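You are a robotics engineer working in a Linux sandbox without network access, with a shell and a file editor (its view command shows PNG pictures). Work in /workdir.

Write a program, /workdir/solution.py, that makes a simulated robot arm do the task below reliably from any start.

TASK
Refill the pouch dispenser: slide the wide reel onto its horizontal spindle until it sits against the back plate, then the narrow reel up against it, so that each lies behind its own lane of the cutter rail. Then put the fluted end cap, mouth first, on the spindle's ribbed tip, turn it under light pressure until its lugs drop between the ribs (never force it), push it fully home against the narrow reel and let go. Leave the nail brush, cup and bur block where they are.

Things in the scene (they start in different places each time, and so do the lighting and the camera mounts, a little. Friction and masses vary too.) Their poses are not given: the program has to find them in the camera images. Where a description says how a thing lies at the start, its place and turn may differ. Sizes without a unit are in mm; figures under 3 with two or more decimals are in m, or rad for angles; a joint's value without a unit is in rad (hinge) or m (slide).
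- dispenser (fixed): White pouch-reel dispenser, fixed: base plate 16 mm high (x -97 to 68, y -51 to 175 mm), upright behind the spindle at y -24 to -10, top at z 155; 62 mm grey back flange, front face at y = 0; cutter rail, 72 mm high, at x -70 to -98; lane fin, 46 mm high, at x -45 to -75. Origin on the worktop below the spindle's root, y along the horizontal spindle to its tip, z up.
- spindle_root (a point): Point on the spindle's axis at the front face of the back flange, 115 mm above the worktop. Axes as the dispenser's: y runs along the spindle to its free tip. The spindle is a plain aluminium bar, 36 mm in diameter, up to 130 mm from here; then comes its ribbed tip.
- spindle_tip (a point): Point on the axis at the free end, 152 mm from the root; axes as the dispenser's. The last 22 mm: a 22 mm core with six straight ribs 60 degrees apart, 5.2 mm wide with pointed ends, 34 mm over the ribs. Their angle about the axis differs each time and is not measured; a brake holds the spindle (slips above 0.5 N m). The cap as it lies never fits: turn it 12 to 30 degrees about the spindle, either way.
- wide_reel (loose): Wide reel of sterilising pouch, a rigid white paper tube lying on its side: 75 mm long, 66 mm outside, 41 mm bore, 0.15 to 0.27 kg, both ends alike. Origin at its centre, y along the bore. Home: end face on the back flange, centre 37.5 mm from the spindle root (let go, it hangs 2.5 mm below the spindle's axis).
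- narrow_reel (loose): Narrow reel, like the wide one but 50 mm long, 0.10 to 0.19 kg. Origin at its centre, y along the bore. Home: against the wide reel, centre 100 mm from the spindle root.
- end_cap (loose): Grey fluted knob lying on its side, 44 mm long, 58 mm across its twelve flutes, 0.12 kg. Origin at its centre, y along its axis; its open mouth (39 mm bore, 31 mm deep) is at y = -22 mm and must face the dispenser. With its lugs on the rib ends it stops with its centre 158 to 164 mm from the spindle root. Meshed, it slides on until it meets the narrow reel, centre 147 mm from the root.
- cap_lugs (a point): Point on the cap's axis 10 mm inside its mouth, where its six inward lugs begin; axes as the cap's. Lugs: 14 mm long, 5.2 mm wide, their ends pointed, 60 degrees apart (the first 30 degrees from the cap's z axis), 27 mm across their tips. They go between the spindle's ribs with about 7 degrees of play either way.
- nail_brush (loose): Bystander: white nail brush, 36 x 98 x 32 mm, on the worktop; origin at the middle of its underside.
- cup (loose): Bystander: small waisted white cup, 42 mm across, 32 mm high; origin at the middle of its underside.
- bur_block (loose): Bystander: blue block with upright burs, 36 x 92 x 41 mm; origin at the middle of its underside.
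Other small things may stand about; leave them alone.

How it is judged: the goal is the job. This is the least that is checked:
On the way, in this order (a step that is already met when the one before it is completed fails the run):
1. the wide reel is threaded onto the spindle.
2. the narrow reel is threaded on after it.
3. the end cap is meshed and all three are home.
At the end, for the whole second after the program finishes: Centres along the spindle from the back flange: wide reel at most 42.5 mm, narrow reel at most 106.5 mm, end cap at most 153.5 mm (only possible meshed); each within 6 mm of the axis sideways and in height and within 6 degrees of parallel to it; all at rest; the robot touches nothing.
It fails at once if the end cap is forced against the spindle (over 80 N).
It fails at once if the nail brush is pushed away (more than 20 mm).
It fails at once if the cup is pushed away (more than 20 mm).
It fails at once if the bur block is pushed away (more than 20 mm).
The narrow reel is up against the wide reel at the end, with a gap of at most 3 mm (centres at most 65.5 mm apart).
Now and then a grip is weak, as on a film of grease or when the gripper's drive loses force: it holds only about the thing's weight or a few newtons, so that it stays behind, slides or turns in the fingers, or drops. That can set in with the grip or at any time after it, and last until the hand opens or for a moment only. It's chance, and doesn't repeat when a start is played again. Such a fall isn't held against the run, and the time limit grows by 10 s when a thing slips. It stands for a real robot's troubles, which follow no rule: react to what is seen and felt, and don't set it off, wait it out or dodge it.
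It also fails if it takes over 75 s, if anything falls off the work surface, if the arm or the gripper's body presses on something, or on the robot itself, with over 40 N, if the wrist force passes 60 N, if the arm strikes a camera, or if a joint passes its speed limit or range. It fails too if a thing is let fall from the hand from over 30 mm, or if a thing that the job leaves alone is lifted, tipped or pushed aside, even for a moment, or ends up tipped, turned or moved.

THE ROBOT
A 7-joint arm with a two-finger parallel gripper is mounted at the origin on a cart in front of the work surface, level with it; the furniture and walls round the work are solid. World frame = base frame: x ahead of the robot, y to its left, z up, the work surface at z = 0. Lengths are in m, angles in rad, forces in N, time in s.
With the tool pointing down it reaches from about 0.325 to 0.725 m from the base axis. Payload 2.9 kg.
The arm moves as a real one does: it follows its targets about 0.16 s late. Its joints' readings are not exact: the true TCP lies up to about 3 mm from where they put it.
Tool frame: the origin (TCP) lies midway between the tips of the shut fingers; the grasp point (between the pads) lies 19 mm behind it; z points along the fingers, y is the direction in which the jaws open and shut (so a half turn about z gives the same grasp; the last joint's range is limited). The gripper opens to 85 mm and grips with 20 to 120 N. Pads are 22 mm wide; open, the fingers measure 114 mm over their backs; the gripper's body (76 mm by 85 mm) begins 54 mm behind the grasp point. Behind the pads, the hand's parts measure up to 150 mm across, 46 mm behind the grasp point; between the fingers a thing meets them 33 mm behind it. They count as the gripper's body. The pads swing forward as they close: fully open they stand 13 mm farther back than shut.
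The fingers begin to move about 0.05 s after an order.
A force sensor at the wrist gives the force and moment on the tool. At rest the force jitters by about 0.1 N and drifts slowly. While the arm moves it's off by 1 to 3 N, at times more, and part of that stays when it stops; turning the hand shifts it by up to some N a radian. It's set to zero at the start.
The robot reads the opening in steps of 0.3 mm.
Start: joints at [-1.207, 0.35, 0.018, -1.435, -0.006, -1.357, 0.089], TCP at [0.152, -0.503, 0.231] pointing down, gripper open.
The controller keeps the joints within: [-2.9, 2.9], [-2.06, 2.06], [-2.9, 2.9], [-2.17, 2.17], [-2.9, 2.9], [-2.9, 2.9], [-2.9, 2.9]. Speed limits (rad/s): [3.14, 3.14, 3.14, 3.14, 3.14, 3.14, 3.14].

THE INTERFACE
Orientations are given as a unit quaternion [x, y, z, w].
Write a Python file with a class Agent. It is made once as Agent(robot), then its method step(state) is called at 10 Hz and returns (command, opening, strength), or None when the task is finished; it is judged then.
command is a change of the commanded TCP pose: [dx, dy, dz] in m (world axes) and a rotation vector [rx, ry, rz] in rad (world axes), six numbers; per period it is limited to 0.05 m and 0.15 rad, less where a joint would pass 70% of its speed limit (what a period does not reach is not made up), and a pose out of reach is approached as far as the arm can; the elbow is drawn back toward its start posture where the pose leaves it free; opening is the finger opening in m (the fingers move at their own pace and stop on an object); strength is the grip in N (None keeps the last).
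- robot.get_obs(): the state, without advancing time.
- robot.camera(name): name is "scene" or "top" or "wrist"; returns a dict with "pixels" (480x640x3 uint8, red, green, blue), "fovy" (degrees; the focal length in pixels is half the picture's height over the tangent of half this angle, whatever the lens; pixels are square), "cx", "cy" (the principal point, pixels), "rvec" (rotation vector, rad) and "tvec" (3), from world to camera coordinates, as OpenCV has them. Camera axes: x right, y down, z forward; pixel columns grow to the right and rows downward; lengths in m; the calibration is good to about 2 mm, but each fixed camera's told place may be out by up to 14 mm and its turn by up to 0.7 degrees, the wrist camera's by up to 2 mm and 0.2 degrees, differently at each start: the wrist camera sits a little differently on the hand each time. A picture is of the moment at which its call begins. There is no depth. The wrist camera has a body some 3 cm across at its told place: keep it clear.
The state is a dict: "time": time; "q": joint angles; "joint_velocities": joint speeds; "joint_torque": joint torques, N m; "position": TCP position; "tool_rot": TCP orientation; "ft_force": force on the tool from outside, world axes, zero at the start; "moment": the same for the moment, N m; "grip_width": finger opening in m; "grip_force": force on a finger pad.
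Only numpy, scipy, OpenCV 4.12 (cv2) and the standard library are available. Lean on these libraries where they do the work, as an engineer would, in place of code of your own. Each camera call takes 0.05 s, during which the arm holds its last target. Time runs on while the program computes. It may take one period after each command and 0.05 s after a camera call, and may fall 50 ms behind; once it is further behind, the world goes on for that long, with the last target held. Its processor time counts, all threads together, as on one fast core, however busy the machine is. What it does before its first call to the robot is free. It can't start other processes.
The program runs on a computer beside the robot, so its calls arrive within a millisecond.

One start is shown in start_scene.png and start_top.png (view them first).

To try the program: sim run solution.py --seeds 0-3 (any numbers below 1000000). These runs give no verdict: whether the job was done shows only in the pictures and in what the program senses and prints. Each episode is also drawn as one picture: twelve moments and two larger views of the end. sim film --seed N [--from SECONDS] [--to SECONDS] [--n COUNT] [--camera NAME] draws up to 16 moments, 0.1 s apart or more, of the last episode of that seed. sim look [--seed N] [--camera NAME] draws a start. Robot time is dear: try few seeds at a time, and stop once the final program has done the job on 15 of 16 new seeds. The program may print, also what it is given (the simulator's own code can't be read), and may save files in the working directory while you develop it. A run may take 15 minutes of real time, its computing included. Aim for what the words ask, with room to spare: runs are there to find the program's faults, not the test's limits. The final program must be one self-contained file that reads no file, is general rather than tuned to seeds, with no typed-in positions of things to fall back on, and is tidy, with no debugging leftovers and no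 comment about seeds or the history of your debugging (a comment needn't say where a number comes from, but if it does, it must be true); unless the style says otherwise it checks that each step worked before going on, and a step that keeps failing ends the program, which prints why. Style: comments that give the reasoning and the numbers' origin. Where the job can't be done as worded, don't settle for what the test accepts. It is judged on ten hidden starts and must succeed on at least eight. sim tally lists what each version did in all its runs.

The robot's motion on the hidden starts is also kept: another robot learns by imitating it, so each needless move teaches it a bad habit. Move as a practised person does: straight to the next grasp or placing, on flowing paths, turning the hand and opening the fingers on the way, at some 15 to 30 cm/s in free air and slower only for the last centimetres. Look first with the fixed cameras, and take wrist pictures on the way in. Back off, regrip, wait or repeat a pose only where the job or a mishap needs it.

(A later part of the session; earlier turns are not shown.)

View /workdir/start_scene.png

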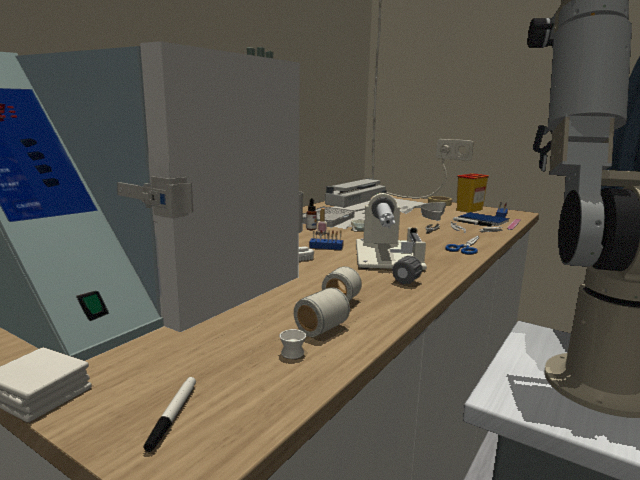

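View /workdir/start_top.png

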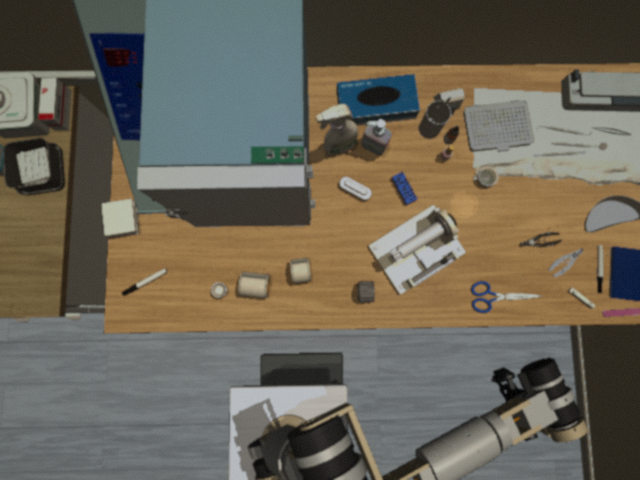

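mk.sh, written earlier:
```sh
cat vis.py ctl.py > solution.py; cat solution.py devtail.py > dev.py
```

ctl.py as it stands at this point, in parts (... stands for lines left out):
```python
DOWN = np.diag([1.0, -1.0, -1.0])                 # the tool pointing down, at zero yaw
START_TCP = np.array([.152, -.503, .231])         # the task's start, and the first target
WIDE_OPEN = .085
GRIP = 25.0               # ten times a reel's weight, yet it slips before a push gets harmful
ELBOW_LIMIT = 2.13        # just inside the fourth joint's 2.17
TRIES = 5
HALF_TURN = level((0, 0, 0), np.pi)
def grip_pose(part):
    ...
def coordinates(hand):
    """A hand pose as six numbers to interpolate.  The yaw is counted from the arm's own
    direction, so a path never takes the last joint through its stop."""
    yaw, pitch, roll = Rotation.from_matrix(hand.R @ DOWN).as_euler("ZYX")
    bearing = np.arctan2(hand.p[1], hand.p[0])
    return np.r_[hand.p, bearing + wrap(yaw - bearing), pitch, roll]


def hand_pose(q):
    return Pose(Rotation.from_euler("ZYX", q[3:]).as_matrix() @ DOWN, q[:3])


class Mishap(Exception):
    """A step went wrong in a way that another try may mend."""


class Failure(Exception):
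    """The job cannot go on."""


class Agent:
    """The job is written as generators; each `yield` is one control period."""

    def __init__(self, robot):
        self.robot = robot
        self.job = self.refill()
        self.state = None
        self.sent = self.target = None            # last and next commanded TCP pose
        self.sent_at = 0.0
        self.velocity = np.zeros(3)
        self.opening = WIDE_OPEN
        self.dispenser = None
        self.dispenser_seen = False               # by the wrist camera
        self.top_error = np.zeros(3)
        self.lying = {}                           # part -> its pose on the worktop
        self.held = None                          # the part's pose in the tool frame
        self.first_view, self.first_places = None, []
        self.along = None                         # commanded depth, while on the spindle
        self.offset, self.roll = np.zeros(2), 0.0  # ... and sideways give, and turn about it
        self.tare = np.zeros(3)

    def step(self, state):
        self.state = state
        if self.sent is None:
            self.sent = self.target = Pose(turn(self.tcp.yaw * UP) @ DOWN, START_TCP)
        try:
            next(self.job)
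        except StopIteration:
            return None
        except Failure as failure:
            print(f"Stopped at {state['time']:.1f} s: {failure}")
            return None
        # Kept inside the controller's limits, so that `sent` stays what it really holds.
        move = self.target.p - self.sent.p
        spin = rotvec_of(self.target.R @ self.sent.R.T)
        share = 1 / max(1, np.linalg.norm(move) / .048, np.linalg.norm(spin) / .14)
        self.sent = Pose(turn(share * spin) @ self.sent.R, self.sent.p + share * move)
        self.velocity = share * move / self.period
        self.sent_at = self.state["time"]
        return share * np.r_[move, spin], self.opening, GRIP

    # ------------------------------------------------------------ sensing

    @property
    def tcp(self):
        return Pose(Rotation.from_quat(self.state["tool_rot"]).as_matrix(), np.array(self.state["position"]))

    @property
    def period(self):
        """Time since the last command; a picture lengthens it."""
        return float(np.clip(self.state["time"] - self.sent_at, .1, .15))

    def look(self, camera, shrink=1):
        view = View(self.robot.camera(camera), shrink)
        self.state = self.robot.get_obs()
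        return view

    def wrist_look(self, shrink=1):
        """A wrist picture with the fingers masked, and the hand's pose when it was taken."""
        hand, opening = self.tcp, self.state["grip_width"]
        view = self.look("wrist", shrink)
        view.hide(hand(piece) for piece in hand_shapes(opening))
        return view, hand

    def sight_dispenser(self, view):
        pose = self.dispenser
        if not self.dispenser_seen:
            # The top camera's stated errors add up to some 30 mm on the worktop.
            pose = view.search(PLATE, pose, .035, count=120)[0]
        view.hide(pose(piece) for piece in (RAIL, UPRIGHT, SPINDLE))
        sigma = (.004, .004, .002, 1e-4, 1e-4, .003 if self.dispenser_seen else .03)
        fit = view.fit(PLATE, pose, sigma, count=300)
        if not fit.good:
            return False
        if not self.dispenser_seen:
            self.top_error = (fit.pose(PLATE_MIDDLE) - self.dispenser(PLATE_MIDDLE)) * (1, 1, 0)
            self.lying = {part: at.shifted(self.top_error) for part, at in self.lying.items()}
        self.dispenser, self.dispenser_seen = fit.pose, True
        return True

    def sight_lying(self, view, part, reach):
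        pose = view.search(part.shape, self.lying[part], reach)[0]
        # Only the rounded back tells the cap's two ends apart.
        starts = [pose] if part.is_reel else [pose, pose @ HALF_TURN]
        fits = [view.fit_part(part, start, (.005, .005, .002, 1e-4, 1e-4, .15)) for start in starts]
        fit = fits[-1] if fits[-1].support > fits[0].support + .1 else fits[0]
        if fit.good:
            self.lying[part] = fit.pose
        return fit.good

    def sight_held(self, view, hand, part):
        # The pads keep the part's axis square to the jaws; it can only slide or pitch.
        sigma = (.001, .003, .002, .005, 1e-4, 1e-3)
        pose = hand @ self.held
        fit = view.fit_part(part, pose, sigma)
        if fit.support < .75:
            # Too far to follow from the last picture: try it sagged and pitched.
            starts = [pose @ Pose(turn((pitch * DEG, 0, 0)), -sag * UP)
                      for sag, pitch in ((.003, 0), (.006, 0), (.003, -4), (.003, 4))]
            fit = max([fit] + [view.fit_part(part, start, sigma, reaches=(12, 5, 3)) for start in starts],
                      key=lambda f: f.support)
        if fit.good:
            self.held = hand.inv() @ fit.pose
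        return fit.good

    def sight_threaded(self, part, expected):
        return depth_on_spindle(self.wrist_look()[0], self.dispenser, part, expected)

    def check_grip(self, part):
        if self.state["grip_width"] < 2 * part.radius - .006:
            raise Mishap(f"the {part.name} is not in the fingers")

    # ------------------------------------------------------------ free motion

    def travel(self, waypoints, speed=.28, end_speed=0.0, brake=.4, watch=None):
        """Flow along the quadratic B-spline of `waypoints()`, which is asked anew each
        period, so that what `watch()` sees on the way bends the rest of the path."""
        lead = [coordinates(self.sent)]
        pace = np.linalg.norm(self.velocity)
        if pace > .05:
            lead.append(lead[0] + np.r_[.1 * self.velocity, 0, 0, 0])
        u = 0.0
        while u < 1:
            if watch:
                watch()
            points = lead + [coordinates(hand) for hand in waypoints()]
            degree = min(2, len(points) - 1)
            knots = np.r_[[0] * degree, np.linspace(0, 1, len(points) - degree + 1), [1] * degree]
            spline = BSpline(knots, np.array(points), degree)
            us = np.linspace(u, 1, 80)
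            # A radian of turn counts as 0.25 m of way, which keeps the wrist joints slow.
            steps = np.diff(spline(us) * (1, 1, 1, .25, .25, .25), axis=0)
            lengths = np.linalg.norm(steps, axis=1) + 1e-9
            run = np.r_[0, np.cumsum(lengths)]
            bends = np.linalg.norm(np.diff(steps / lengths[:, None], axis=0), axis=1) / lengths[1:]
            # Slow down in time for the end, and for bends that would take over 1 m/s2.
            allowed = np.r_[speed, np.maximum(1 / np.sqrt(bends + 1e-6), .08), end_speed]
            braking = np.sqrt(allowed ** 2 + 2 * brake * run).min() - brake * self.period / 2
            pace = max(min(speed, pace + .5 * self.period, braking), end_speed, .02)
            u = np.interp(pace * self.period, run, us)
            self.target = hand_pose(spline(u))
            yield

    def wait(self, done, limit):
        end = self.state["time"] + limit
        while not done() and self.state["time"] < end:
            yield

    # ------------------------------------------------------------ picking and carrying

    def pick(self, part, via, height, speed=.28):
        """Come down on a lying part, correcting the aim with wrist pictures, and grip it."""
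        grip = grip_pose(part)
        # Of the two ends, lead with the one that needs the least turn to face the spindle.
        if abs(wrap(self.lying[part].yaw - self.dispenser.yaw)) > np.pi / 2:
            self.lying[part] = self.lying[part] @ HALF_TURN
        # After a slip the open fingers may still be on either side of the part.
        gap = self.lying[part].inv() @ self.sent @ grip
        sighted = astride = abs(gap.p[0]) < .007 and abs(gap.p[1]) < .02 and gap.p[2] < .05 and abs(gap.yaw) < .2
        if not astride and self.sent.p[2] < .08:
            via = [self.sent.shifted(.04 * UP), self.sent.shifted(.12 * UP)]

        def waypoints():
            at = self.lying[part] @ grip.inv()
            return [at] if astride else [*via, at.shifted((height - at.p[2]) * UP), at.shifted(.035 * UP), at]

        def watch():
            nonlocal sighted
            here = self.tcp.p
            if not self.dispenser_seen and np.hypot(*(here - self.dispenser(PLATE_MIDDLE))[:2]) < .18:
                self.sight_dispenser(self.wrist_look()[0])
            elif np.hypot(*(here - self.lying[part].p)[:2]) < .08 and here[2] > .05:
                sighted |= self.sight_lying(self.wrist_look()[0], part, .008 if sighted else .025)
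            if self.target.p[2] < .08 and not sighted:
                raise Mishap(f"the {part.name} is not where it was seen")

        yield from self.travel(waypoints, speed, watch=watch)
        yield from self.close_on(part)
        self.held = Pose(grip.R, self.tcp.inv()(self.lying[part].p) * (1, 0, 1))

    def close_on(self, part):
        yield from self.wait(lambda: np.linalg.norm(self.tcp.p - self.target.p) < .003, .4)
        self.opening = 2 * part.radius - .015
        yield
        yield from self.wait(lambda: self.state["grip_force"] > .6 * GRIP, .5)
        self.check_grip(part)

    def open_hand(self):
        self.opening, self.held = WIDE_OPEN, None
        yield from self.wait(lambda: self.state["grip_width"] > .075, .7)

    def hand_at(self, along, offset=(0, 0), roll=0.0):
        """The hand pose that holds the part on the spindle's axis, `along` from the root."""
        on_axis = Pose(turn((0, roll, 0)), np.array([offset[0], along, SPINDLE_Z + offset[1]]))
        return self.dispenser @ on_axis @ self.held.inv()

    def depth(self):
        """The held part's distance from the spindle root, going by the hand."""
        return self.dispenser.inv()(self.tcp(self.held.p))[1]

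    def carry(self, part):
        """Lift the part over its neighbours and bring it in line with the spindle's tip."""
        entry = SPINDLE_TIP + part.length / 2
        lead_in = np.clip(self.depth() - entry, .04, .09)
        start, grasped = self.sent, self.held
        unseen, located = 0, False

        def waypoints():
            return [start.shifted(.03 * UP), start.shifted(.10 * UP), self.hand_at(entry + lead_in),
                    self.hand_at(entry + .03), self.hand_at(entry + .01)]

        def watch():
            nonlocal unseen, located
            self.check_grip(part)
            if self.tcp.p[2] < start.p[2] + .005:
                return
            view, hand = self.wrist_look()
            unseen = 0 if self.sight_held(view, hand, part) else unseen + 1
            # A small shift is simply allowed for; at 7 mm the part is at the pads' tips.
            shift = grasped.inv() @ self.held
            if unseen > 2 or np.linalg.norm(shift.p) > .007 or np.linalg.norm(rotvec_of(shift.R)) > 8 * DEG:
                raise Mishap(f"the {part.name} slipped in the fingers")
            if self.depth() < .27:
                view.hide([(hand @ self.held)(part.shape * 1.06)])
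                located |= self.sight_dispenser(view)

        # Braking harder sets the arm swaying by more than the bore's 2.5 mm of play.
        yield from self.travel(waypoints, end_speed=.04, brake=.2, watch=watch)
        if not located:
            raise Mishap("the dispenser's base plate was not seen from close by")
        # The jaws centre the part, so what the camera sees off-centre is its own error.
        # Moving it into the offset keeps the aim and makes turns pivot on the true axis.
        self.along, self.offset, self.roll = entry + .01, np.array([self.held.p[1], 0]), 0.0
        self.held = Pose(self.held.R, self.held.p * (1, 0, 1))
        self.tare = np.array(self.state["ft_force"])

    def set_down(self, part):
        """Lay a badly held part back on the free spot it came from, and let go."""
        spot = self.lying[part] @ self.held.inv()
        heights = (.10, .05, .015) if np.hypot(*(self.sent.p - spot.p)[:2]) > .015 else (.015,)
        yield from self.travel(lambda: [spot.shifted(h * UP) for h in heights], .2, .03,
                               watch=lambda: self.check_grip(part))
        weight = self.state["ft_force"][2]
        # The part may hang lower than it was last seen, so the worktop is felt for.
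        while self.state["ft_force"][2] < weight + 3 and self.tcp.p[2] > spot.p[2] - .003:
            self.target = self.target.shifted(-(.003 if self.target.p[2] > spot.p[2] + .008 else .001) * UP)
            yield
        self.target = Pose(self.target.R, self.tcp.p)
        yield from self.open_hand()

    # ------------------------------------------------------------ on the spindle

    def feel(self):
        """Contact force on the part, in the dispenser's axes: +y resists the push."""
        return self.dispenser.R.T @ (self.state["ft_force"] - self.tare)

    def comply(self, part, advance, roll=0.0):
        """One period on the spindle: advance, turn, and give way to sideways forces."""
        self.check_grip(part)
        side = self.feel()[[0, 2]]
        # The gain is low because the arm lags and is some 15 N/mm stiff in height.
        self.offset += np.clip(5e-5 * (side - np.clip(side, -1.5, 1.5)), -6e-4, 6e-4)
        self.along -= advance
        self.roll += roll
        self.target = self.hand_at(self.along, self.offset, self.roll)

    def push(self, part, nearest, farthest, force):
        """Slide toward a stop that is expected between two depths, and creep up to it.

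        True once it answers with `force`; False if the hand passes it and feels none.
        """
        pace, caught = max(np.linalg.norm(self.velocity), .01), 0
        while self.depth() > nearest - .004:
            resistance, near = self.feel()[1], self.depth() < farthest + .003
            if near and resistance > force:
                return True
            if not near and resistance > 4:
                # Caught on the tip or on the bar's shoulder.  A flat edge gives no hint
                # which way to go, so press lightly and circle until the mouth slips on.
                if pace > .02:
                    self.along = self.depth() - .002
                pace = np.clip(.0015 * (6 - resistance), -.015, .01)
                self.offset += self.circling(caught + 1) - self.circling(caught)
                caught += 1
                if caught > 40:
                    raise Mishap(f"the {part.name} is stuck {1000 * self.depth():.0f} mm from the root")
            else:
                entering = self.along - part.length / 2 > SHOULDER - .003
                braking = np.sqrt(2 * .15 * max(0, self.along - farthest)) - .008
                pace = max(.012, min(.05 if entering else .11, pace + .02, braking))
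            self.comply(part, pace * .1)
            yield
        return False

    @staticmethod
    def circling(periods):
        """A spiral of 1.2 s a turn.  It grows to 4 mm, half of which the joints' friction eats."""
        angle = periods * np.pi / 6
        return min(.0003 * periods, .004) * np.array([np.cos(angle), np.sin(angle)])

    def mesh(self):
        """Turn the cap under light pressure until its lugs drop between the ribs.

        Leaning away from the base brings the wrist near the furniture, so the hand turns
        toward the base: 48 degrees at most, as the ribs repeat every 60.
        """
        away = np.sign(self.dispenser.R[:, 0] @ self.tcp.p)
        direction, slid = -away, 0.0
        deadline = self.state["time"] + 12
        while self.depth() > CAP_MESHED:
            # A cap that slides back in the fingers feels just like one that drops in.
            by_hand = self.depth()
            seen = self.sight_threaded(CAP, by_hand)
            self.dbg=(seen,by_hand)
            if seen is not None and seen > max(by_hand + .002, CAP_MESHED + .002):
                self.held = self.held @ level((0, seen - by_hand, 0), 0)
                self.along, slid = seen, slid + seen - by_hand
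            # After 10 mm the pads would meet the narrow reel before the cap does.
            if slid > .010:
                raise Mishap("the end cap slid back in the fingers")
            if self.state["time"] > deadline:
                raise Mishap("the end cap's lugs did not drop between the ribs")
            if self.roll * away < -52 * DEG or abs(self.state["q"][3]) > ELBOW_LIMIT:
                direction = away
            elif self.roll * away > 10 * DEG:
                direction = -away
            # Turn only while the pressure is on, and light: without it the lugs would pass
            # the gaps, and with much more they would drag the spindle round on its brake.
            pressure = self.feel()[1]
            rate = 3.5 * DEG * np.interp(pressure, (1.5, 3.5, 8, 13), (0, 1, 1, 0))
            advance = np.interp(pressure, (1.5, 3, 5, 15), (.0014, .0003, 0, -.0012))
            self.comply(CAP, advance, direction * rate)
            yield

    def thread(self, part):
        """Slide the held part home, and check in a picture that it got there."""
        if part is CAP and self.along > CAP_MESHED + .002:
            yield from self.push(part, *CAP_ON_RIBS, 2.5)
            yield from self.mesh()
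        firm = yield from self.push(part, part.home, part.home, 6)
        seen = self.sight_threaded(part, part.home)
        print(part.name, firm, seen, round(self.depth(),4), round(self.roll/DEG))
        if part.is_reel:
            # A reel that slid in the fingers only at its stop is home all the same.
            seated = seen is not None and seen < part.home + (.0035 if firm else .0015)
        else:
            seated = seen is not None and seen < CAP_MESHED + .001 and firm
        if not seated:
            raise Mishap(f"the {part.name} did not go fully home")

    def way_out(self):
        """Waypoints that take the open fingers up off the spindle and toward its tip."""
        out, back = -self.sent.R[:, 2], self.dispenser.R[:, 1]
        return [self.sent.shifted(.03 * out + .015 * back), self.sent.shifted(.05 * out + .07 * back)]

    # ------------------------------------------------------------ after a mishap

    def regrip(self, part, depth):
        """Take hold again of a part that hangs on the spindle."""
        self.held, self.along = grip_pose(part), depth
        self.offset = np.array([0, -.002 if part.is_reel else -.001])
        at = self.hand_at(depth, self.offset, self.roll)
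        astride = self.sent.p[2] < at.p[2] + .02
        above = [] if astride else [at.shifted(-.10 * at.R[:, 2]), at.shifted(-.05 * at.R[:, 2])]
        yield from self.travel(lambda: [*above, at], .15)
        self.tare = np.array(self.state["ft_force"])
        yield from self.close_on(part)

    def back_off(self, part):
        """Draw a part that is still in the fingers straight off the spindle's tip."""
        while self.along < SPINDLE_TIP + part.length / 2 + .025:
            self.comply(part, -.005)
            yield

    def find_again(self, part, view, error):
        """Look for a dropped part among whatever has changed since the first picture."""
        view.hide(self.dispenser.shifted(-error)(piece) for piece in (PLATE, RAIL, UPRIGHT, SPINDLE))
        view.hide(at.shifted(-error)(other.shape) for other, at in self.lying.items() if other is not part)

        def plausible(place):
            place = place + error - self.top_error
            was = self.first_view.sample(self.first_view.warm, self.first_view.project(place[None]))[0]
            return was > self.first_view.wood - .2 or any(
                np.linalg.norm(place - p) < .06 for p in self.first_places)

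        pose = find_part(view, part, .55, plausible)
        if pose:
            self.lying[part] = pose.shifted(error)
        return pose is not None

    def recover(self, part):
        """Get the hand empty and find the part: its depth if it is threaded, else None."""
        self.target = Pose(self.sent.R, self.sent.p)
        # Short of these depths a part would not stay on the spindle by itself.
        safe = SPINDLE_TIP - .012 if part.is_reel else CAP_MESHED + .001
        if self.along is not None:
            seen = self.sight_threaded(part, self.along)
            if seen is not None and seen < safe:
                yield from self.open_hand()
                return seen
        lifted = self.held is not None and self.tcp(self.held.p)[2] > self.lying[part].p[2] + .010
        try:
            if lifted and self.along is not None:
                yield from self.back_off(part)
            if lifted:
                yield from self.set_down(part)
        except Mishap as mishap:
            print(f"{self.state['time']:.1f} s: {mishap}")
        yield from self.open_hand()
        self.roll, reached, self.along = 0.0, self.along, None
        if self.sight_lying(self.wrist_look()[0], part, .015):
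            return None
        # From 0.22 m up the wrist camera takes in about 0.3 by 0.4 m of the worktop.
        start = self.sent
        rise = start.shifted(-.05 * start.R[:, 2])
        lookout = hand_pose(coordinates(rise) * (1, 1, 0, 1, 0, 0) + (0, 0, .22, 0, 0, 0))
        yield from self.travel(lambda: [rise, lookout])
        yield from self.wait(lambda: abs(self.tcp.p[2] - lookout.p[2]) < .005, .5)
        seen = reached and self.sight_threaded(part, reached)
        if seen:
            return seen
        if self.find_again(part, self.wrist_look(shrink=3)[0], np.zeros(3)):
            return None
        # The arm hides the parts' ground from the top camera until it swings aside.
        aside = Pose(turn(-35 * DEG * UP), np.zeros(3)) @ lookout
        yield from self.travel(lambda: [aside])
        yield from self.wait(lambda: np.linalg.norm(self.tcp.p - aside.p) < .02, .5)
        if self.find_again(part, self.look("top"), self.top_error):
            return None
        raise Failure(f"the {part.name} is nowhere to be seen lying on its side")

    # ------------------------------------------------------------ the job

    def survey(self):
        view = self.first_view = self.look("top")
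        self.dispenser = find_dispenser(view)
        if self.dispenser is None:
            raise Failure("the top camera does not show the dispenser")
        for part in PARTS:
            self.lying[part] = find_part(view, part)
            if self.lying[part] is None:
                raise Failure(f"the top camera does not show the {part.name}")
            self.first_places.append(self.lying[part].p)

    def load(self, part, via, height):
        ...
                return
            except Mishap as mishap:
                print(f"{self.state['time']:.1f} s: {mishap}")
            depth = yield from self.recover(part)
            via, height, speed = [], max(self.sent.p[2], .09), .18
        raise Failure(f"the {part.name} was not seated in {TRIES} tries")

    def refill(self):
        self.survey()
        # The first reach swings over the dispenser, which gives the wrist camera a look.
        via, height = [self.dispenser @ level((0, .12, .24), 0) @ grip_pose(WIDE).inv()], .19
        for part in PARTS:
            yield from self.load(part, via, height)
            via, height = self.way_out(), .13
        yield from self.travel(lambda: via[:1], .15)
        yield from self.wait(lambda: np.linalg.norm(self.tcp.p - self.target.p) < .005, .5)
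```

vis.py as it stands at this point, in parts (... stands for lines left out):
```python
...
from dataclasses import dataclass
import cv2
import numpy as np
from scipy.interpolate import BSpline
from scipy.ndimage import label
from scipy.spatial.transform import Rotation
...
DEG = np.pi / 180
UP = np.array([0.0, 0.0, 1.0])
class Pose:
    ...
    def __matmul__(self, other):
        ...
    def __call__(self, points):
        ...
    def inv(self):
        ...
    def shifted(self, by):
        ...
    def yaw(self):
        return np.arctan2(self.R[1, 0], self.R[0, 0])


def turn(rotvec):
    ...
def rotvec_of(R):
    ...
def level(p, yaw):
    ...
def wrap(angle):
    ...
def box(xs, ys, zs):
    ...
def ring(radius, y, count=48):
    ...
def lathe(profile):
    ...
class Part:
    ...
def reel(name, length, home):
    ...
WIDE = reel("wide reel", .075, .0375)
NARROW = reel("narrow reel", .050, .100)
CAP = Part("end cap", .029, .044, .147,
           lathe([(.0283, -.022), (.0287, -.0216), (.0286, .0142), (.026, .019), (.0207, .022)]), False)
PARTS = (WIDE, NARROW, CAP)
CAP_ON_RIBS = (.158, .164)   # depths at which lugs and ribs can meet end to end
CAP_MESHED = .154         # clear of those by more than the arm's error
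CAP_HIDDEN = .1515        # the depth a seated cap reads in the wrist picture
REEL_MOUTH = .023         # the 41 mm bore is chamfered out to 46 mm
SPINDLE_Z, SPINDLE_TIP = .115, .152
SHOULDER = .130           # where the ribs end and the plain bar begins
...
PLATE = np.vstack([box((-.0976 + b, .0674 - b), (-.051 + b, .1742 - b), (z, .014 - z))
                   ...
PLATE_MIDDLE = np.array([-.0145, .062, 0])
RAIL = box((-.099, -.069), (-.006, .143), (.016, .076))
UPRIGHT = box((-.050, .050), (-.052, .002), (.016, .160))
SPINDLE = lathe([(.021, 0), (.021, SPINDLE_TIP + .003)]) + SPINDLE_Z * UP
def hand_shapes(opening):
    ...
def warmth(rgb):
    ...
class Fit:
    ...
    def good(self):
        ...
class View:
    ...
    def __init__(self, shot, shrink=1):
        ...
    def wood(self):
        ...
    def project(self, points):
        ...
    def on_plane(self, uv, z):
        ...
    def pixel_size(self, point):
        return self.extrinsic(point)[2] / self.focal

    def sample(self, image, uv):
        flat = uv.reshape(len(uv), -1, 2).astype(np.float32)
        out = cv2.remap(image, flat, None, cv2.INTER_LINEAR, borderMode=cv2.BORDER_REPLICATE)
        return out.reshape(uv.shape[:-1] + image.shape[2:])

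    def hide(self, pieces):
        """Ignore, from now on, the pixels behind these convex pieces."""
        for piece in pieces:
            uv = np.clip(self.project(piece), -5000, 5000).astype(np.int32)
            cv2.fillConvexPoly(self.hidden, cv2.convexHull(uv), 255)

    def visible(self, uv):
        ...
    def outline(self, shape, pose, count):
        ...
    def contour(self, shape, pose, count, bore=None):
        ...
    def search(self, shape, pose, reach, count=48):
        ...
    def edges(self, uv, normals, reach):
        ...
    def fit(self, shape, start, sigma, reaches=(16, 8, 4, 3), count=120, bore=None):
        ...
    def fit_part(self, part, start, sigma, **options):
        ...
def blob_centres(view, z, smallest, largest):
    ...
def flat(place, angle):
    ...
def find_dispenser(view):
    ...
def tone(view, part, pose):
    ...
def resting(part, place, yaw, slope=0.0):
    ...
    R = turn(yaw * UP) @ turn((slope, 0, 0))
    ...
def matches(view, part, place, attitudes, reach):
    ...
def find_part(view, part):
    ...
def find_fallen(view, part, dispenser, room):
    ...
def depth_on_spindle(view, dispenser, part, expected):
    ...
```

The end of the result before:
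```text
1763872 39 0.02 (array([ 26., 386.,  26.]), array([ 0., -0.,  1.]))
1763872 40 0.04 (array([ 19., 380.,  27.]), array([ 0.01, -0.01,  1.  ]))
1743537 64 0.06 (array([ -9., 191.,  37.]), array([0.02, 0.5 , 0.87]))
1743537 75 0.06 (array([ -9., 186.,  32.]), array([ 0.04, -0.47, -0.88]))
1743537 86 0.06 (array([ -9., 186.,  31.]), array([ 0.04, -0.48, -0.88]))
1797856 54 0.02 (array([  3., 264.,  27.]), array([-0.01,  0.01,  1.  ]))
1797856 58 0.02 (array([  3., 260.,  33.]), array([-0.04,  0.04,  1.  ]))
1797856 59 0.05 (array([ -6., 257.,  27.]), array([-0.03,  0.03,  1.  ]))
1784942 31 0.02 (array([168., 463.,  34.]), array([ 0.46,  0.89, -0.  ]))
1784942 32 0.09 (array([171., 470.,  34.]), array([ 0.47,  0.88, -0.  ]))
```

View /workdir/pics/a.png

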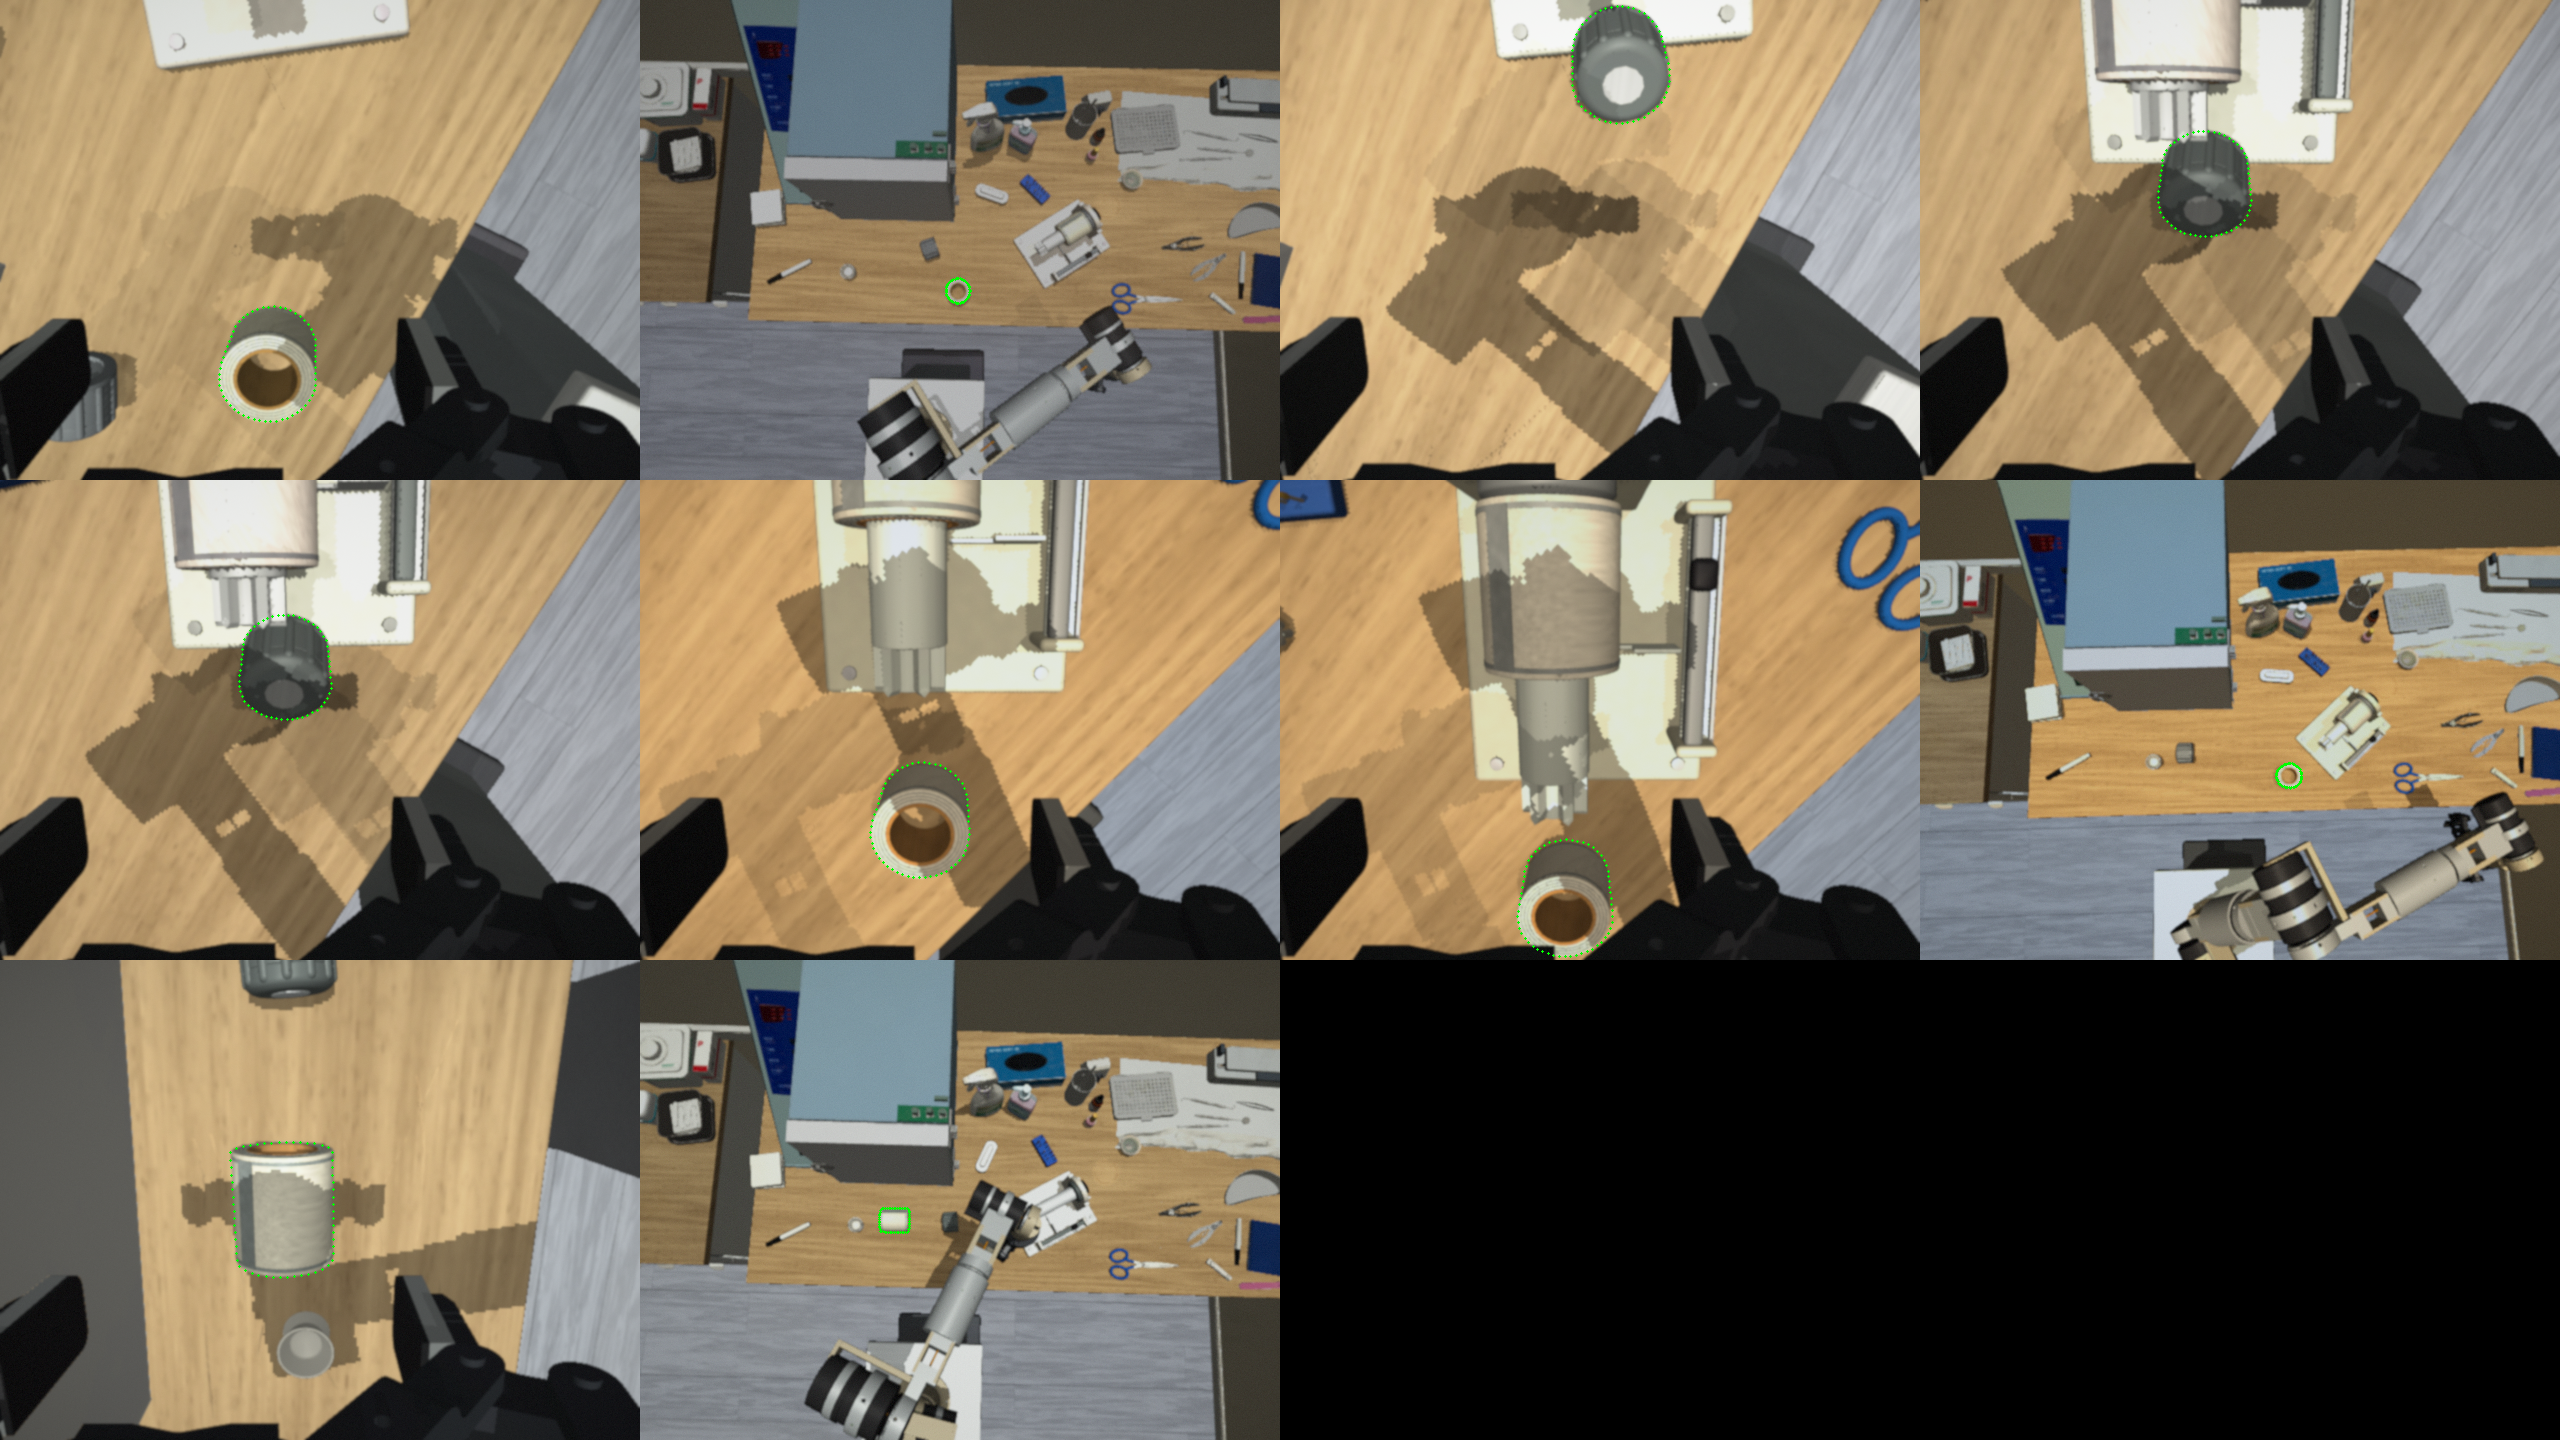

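```bash
cd /workdir; python3 - <<'E'
s=open('ctl.py').read()
def cut(a,b,new):
    global s
    i=s.index(a);j=s.index(b,i) if b else len(s);s=s[:i]+new+s[j:]
cut("    def set_down(","    # ------------------------------------------------------------ on the spindle","")
cut("    def pick(","    def close_on",'''    def pick(self, part, via, height, speed):
        """Come down on a lying part, correcting the aim with wrist pictures, and grip it."""
        grip = grip_pose(part)
        if part.is_reel:
            self.lying[part] = self.facing_spindle(self.lying[part])
        # After a slip the open fingers may still be on either side of the part.
        gap = self.lying[part].inv() @ self.sent @ grip
        sighted = astride = abs(gap.p[0]) < .007 and abs(gap.p[1]) < .02 and gap.p[2] < .05 and abs(gap.yaw) < .2
        if not astride and self.sent.p[2] < .08:
            via = [self.sent.shifted(.04 * UP), self.sent.shifted(.12 * UP)]
        yaw, self.tare = self.lying[part].yaw, np.array(self.state["ft_force"])

        def waypoints():
            at = self.lying[part] @ grip.inv()
            return [at] if astride else [*via, at.shifted((height - at.p[2]) * UP), at.shifted(.035 * UP), at]

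        def watch():
            nonlocal sighted
            self.check_clear()
            here = self.tcp.p
            if not self.dispenser_seen and np.hypot(*(here - self.dispenser(PLATE_MIDDLE))[:2]) < .18:
                self.sight_dispenser(self.wrist_look()[0])
            elif np.hypot(*(here - self.lying[part].p)[:2]) < .08 and here[2] > .05:
                sighted |= self.sight_lying(self.wrist_look()[0], part, .008 if sighted else .025)
            if abs(wrap(self.lying[part].yaw - yaw)) > np.pi / 2:
                raise Mishap(f"the {part.name} lies the other way round")
            if self.target.p[2] < .08 and not sighted:
                raise Mishap(f"the {part.name} is not where it was seen")

        yield from self.travel(waypoints, speed, watch=watch)
        yield from self.close_on(part)
        self.held = Pose(grip.R, self.tcp.inv()(self.lying[part].p) * (1, 0, 1))

    def facing_spindle(self, pose):
        """The pose, or its half turn, whichever the hand turns less to bring to the spindle."""
        return min((pose, pose @ HALF_TURN),
                   key=lambda p: (not within_wrist_range(p), abs(wrap(p.yaw - self.dispenser.yaw))))

''')
s=s.replace('''class Mishap(''','''def within_wrist_range(lying):
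    """Whether the last joint (166 degrees either way) can line the hand up with this part."""
    return abs(wrap(lying.yaw - np.pi / 2 - np.arctan2(lying.p[1], lying.p[0]))) < 152 * DEG


def heading(angle):
    return np.array([np.cos(angle), np.sin(angle), 0])


class Mishap(''')
s=s.replace('''    def check_grip(self, part):
        if self.state["grip_width"] < 2 * part.radius - .006:
            raise Mishap(f"the {part.name} is not in the fingers")
''','''    def grips(self, part):
        return self.state["grip_width"] > 2 * part.radius - .006

    def check_grip(self, part):
        if not self.grips(part):
            raise Mishap(f"the {part.name} is not in the fingers")

    def check_clear(self):
        # Well above the 3 N or so that the sensor is off by while the arm moves.
        if np.linalg.norm(self.feel()) > 12:
            self.target = self.tcp
            raise Mishap("the hand met something on its way")
''')
s=s.replace('''            return [start.shifted(.03 * UP), start.shifted(.10 * UP), self.hand_at(entry + lead_in),
''','''            return [start.shifted(.03 * UP), start.shifted(.10 * UP), self.hand_at(entry + lead_in),
''')
cut("    def regrip(","    # ------------------------------------------------------------ the job",'''    def room_around(self, part):
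        """A function giving the distance from a place on the worktop to anything but this part."""
        view = self.first_view
        taken = (view.warm < view.wood - .25).astype(np.uint8)
        for other, pose in self.first_poses.items():
            if other is part or other not in self.lying:
                cv2.fillConvexPoly(taken, view.silhouette(pose(1.3 * other.shape)), 0)
        room = cv2.distanceTransform(1 - taken, cv2.DIST_L2, 5) * view.pixel_size(self.dispenser.p)
        return lambda place: view.sample(room, view.project([place - self.top_error]))[0]

    def free_spot(self, part, needs=((0, .075),)):
        """A near place to lay the part, and the direction along the worktop that the
        camera's side of the hand may lean in.  needs: (distance that way, room) pairs."""
        room, here = self.room_around(part), self.sent.p

        def merit(spot):
            place, direction = spot
            spare = min(room(place + way * heading(direction)) - need for way, need in needs)
            return min(spare, .005) - .02 * np.hypot(*(place - here)[:2])

        # Mid-reach, with the wrist leaning sideways and a little toward the base.
        return max(((reach * heading(bearing) + .02 * UP, bearing - 105 * DEG)
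                    for reach in np.arange(.38, .51, .02) for bearing in np.arange(-30, 41, 2) * DEG), key=merit)

    def set_down(self, part, place, R, via=()):
        """Put the held part down at `place`, with the hand turned to R, and let go."""
        turned = Pose(R, np.zeros(3)) @ self.held
        spot = Pose(R, np.r_[(place - turned.p)[:2], self.dispenser.p[2] - turned(part.shape)[:, 2].min()])
        heights = (.11, .05, .015) if np.hypot(*(self.sent.p - spot.p)[:2]) > .015 else (.015,)
        yield from self.travel(lambda: [*via, *(spot.shifted(h * UP) for h in heights)], .22, .03,
                               watch=lambda: self.check_grip(part))
        weight = self.state["ft_force"][2]
        # The part may hang lower than it was last seen, so the worktop is felt for.
        while self.state["ft_force"][2] < weight + 3 and self.tcp.p[2] > spot.p[2] - .005:
            self.target = self.target.shifted(-(.0025 if self.target.p[2] > spot.p[2] + .006 else .0012) * UP)
            yield
        self.target = Pose(self.target.R, self.tcp.p)
        self.lying[part] = resting(part, place, self.tcp.yaw + np.pi / 2)
        yield from self.open_hand()

    def awkward(self, part):
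        """Whether the part cannot be taken from straight above and threaded as it lies."""
        pose = self.lying[part]
        x, y, _ = self.dispenser.inv()(pose.p)
        # Nearer than this, the hand or its camera would come down on the spindle.
        crowded = abs(x) < .13 and y < SPINDLE_TIP + .068
        return crowded or abs(pose.R[2, 1]) > .15 or not (part.is_reel or within_wrist_range(pose))

    def lay_afresh(self, part):
        """Take up an awkwardly fallen part and lay it on its side on a free spot.

        One that stands on an end is gripped with the hand leaning 42 degrees away from
        the dispenser and put down with it leaning 40 the other way: nearly a quarter turn.
        """
        pose, room = self.lying[part], self.room_around(part)
        axis = pose.R[:, 1] * (1 if pose.R[2, 1] >= 0 else -1)
        standing = axis[2] > np.sin(40 * DEG)
        if standing:
            def merit(back):
                way, across = heading(back), heading(back + np.pi / 2)
                spare = min(room(pose.p + .07 * way) - .045, room(pose.p + .05 * across) - .012,
                            room(pose.p - .05 * across) - .012)
                return min(spare, 0) - .1 * abs(axis @ across) + .005 * way @ self.dispenser.R[:, 1]

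            back = max(np.arctan2(pose.p[1], pose.p[0]) + np.arange(90, 151, 10) * DEG, key=merit)
            lean, hold = 42 * DEG, pose.p + (part.length / 2 - .008) * axis
        else:
            axis *= np.sign(axis @ self.dispenser.R[:, 1])
            back, hold = np.arctan2(axis[1], axis[0]), pose.p
            lean = -np.arcsin(axis[2])
            if self.dispenser.inv()(pose.p)[1] < SPINDLE_TIP + .068:
                lean = max(lean, 12 * DEG)
        hand = hand_pose(np.r_[hold, back + np.pi, -lean, 0])
        # As deep as the knuckles allow, but at least 4 mm inside the pads' tips.
        bulk = -(hand.inv() @ pose)(part.shape)[:, 2].min()
        hand = hand.shifted(np.clip(.049 - bulk, .011, .022) * hand.R[:, 2])
        out = -hand.R[:, 2]
        self.tare = np.array(self.state["ft_force"])
        yield from self.travel(lambda: [hand.shifted(.13 * out), hand.shifted(.06 * out), hand], .22,
                               brake=.1, watch=self.check_clear)
        yield from self.close_on(part)
        self.held = self.tcp.inv() @ pose
        place, direction = self.free_spot(part, ((0, .06), (.07, .05), (.14, .02)) if standing else ((0, .075),))
        R = hand_pose(np.r_[place, direction, 40 * DEG if standing else -lean, 0]).R
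        yield from self.set_down(part, place, R, [hand.shifted(.03 * out), hand.shifted(.04 * out + .09 * UP)])

    def look_down(self, over):
        """Go to where the wrist camera takes in some 0.3 by 0.4 m of the worktop round `over`."""
        lookout = hand_pose(np.r_[over[:2], .22, self.dispenser.yaw - np.pi / 2, 0, 0])
        clear = [self.sent.shifted(-.07 * self.sent.R[:, 2]), Pose(self.sent.R, np.r_[self.sent.p[:2], .20])]
        yield from self.travel(lambda: [*clear, lookout] if clear[0].p[2] < .2 else [lookout])
        yield from self.wait(lambda: np.linalg.norm(self.tcp.p - lookout.p) < .006, .5)

    def search_for(self, part, reached=None):
        """Find a part that left the hand: its depth if it is on the spindle, else None.

        reached: how far along the spindle the hand had got with it, if at all.
        """
        room = self.room_around(part)
        # The hand runs on a little after a part falls, so the first look is behind it.
        yield from self.look_down(self.sent.p - .04 * heading(self.sent.yaw))
        pose = find_fallen(self.wrist_look(shrink=2)[0], part, self.dispenser, room)
        if pose is None and reached is not None and (depth := self.sight_threaded(part, reached)):
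            return depth
        if pose is None:
            # The arm hides the parts' ground from the top camera until it swings aside.
            start = self.sent
            aside = Pose(turn((self.first_bearing - np.arctan2(start.p[1], start.p[0])) * .6 * UP), np.zeros(3))
            yield from self.travel(lambda: [aside @ start])
            yield from self.wait(lambda: np.linalg.norm(self.tcp.p - self.target.p) < .02, .5)
            pose = find_fallen(self.look("top"), part, self.dispenser.shifted(-self.top_error),
                               lambda place: room(place + self.top_error))
            if pose is None:
                raise Failure(f"the {part.name} fell and is nowhere to be seen within reach")
            pose = pose.shifted(self.top_error)
            yield from self.look_down(pose.p)
            pose = find_fallen(self.wrist_look(shrink=2)[0], part, self.dispenser, room) or pose
        self.lying[part] = pose
        return None

    def recover(self, part):
        """Empty the hand and have the part ready for another try.

        Returns its depth if it hangs on the spindle, or None if it lies on the worktop.
        """
        if self.held is not None and self.grips(part):
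            if self.along is not None:
                seen = self.sight_threaded(part, self.depth())
                # Short of these depths a part would not stay on the spindle by itself.
                if seen is not None and seen < (SPINDLE_TIP - .012 if part.is_reel else CAP_MESHED + .001):
                    yield from self.open_hand()
                    return seen
                while self.along < SPINDLE_TIP + part.length / 2 + .025:
                    self.comply(part, -.005)
                    yield
                self.along = None
            # A weak grip may last until the hand opens, so the part is put down first.
            centre = self.tcp(self.held.p)
            if centre[2] > part.radius + .010:
                place = self.lying[part].p
                if np.hypot(*(centre - place)[:2]) > .015:
                    place = self.free_spot(part)[0]
                yield from self.set_down(part, place, turn(self.sent.yaw * UP) @ DOWN)
        reached, self.along, self.roll = self.along, None, 0.0
        yield from self.open_hand()
        if self.awkward(part) or not self.sight_lying(self.wrist_look()[0], part, .015):
            depth = yield from self.search_for(part, reached)
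            if depth is not None:
                return depth
        if self.awkward(part):
            yield from self.lay_afresh(part)
            yield from self.search_for(part)
            if self.awkward(part):
                raise Mishap(f"the {part.name} did not settle on its side")
        return None

    def regrip(self, part, depth):
        """Take hold again of a part that hangs on the spindle, by its play below the axis."""
        self.held, self.along = grip_pose(part), None
        self.offset = np.array([0, -.002 if part.is_reel else -.001])
        at = self.hand_at(depth, self.offset, self.roll)
        astride = self.sent.p[2] < at.p[2] + .02
        above = [] if astride else [at.shifted(-.10 * at.R[:, 2]), at.shifted(-.05 * at.R[:, 2])]
        yield from self.travel(lambda: [*above, at], .15)
        self.tare = np.array(self.state["ft_force"])
        yield from self.close_on(part)
        self.along = depth

''')
cut("            self.lying[part] = find_part(view, part)","    def refill",'''            pose = find_part(view, part)
            if pose is None:
                raise Failure(f"the top camera does not show the {part.name}")
            # From this far the cap's ends look alike; the wrist camera checks the guess.
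            self.lying[part] = self.first_poses[part] = self.facing_spindle(pose)

    def load(self, part, via, height):
        """Bring one part from the worktop to its place on the spindle."""
        depth, speed = None, .28
        for attempt in range(TRIES):
            try:
                if attempt:
                    depth = yield from self.recover(part)
                    via, height, speed = [], max(self.sent.p[2], .09), .20
                if depth is None:
                    yield from self.pick(part, via, height, speed)
                    yield from self.carry(part)
                else:
                    yield from self.regrip(part, depth)
                yield from self.thread(part)
                yield from self.open_hand()
                self.along = None
                del self.lying[part]
                return
            except Mishap as mishap:
                print(f"{self.state['time']:.1f} s: {mishap}")
        raise Failure(f"the {part.name} was not seated in {TRIES} tries")

''')
s=s.replace("self.first_view, self.first_places = None, []","self.first_view, self.first_poses = None, {}").replace("self.first_bearing","np.arctan2(START_TCP[1], START_TCP[0])").replace("TRIES = 5","TRIES = 6")
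s=s.replace('''            aside = Pose(turn((np.arctan2(START_TCP[1], START_TCP[0]) - np.arctan2(start.p[1], start.p[0])) * .6 * UP), np.zeros(3))
''','''            aside = level((0, 0, 0), .6 * (bearing_of(START_TCP) - bearing_of(start.p)))
''')
s=s.replace("np.arctan2(hand.p[1], hand.p[0])","bearing_of(hand.p)").replace("np.arctan2(lying.p[1], lying.p[0])","bearing_of(lying.p)").replace("np.arctan2(pose.p[1], pose.p[0])","bearing_of(pose.p)").replace("np.arctan2(axis[1], axis[0])","bearing_of(axis)")
s=s.replace('''def heading(angle):
    return np.array([np.cos(angle), np.sin(angle), 0])


''','')
open('ctl.py','w').write(s)
s=open('vis.py').read()
s=s.replace('''def box(''','''def heading(angle):
    return np.array([np.cos(angle), np.sin(angle), 0])


def bearing_of(vector):
    return np.arctan2(vector[1], vector[0])


def box(''',1).replace("return np.arctan2(self.R[1, 0], self.R[0, 0])","return bearing_of(self.R[:, 0])")
s=s.replace('''    def hide(self, pieces):''','''    def silhouette(self, points):
        return cv2.convexHull(np.clip(self.project(points), -5000, 5000).astype(np.int32))

    def hide(self, pieces):''').replace('''            uv = np.clip(self.project(piece), -5000, 5000).astype(np.int32)
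            cv2.fillConvexPoly(self.hidden, cv2.convexHull(uv), 255)''','''            cv2.fillConvexPoly(self.hidden, self.silhouette(piece), 255)''')
open('vis.py','w').write(s)
E
sh mk.sh; (cat dev.py inj.txt; echo "PLANS={1763872:(1,'z',.04,4),1743537:(2,'d',.1,4),1797856:(1,'d',.02,4),1803141:(2,'d',.015,4),0:0}") > inj.py; sim run inj.py --seeds 3,6,7,8
```

```text
seed 3: ran (50.4 s, 0.1 s of it while the program computed)
  peaks (forces smoothed over 0.04 s; joint_speed as a share of its limit): {'wrist_N': 12.68, 'joint_speed': 0.48}
  printed:
    plan (2, 'd', 0.015, 4)
    wide reel True 0.03725 0.0373 0
    narrow reel True 0.09925 0.0993 0
    inject at 24.6 0.015 0.086
    25.2 s: the end cap is not in the fingers
    end cap True 0.15025 0.1456 -21
    end t=49.0
    key 1803141
seed 6: ran (36.84 s, 0.14 s of it while the program computed)
  peaks (forces smoothed over 0.04 s; joint_speed as a share of its limit): {'wrist_N': 10.71, 'joint_speed': 0.69}
  printed:
    plan (1, 'z', 0.04, 4)
    wide reel True 0.0375 0.0375 0
    inject at 12.9 0.148 0.058
    13.1 s: the narrow reel slipped in the fingers
    13.6 s: the narrow reel is not in the fingers
    31.1 s: the narrow reel slipped in the fingers
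    32.5 s: the narrow reel slipped in the fingers
    34.0 s: the narrow reel slipped in the fingers
    35.3 s: the narrow reel slipped in the fingers
    Stopped at 35.3 s: the narrow reel was not seated in 6 tries
    end t=35.3
    key 1763872
seed 7: ran (34.55 s, 0.15 s of it while the program computed)
  peaks (forces smoothed over 0.04 s; joint_speed as a share of its limit): {'wrist_N': 14.03, 'joint_speed': 0.4}
  printed:
    plan (2, 'd', 0.1, 4)
    wide reel True 0.03725 0.0373 0
    narrow reel False 0.09925 0.0941 0
    inject at 22.0 0.08 0.088
    22.2 s: the end cap slipped in the fingers
    22.7 s: the end cap is not in the fingers
    end cap True 0.15075 0.1459 -24
    end t=33.1
    key 1743537
seed 8: ran (47.59 s, 0.09 s of it while the program computed)
  peaks (forces smoothed over 0.04 s; joint_speed as a share of its limit): {'wrist_N': 18.32, 'joint_speed': 0.68}
  printed:
    plan (1, 'd', 0.02, 4)
    wide reel True 0.03775 0.0378 0
    inject at 15.7 0.019 0.081
    16.4 s: the narrow reel is not in the fingers
    34.1 s: the narrow reel slipped in the fingers
    37.2 s: the narrow reel slipped in the fingers
    40.3 s: the narrow reel slipped in the fingers
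    43.4 s: the narrow reel slipped in the fingers
    46.1 s: the narrow reel slipped in the fingers
    Stopped at 46.1 s: the narrow reel was not seated in 6 tries
    end t=46.1
    key 1797856
seed 3 drawn, picture: /workdir/pics/film_43_3.png
seed 6 drawn, picture: /workdir/pics/film_43_6.png
seed 7 drawn, picture: /workdir/pics/film_43_7.png
seed 8 drawn, picture: /workdir/pics/film_43_8.png
4 run
```

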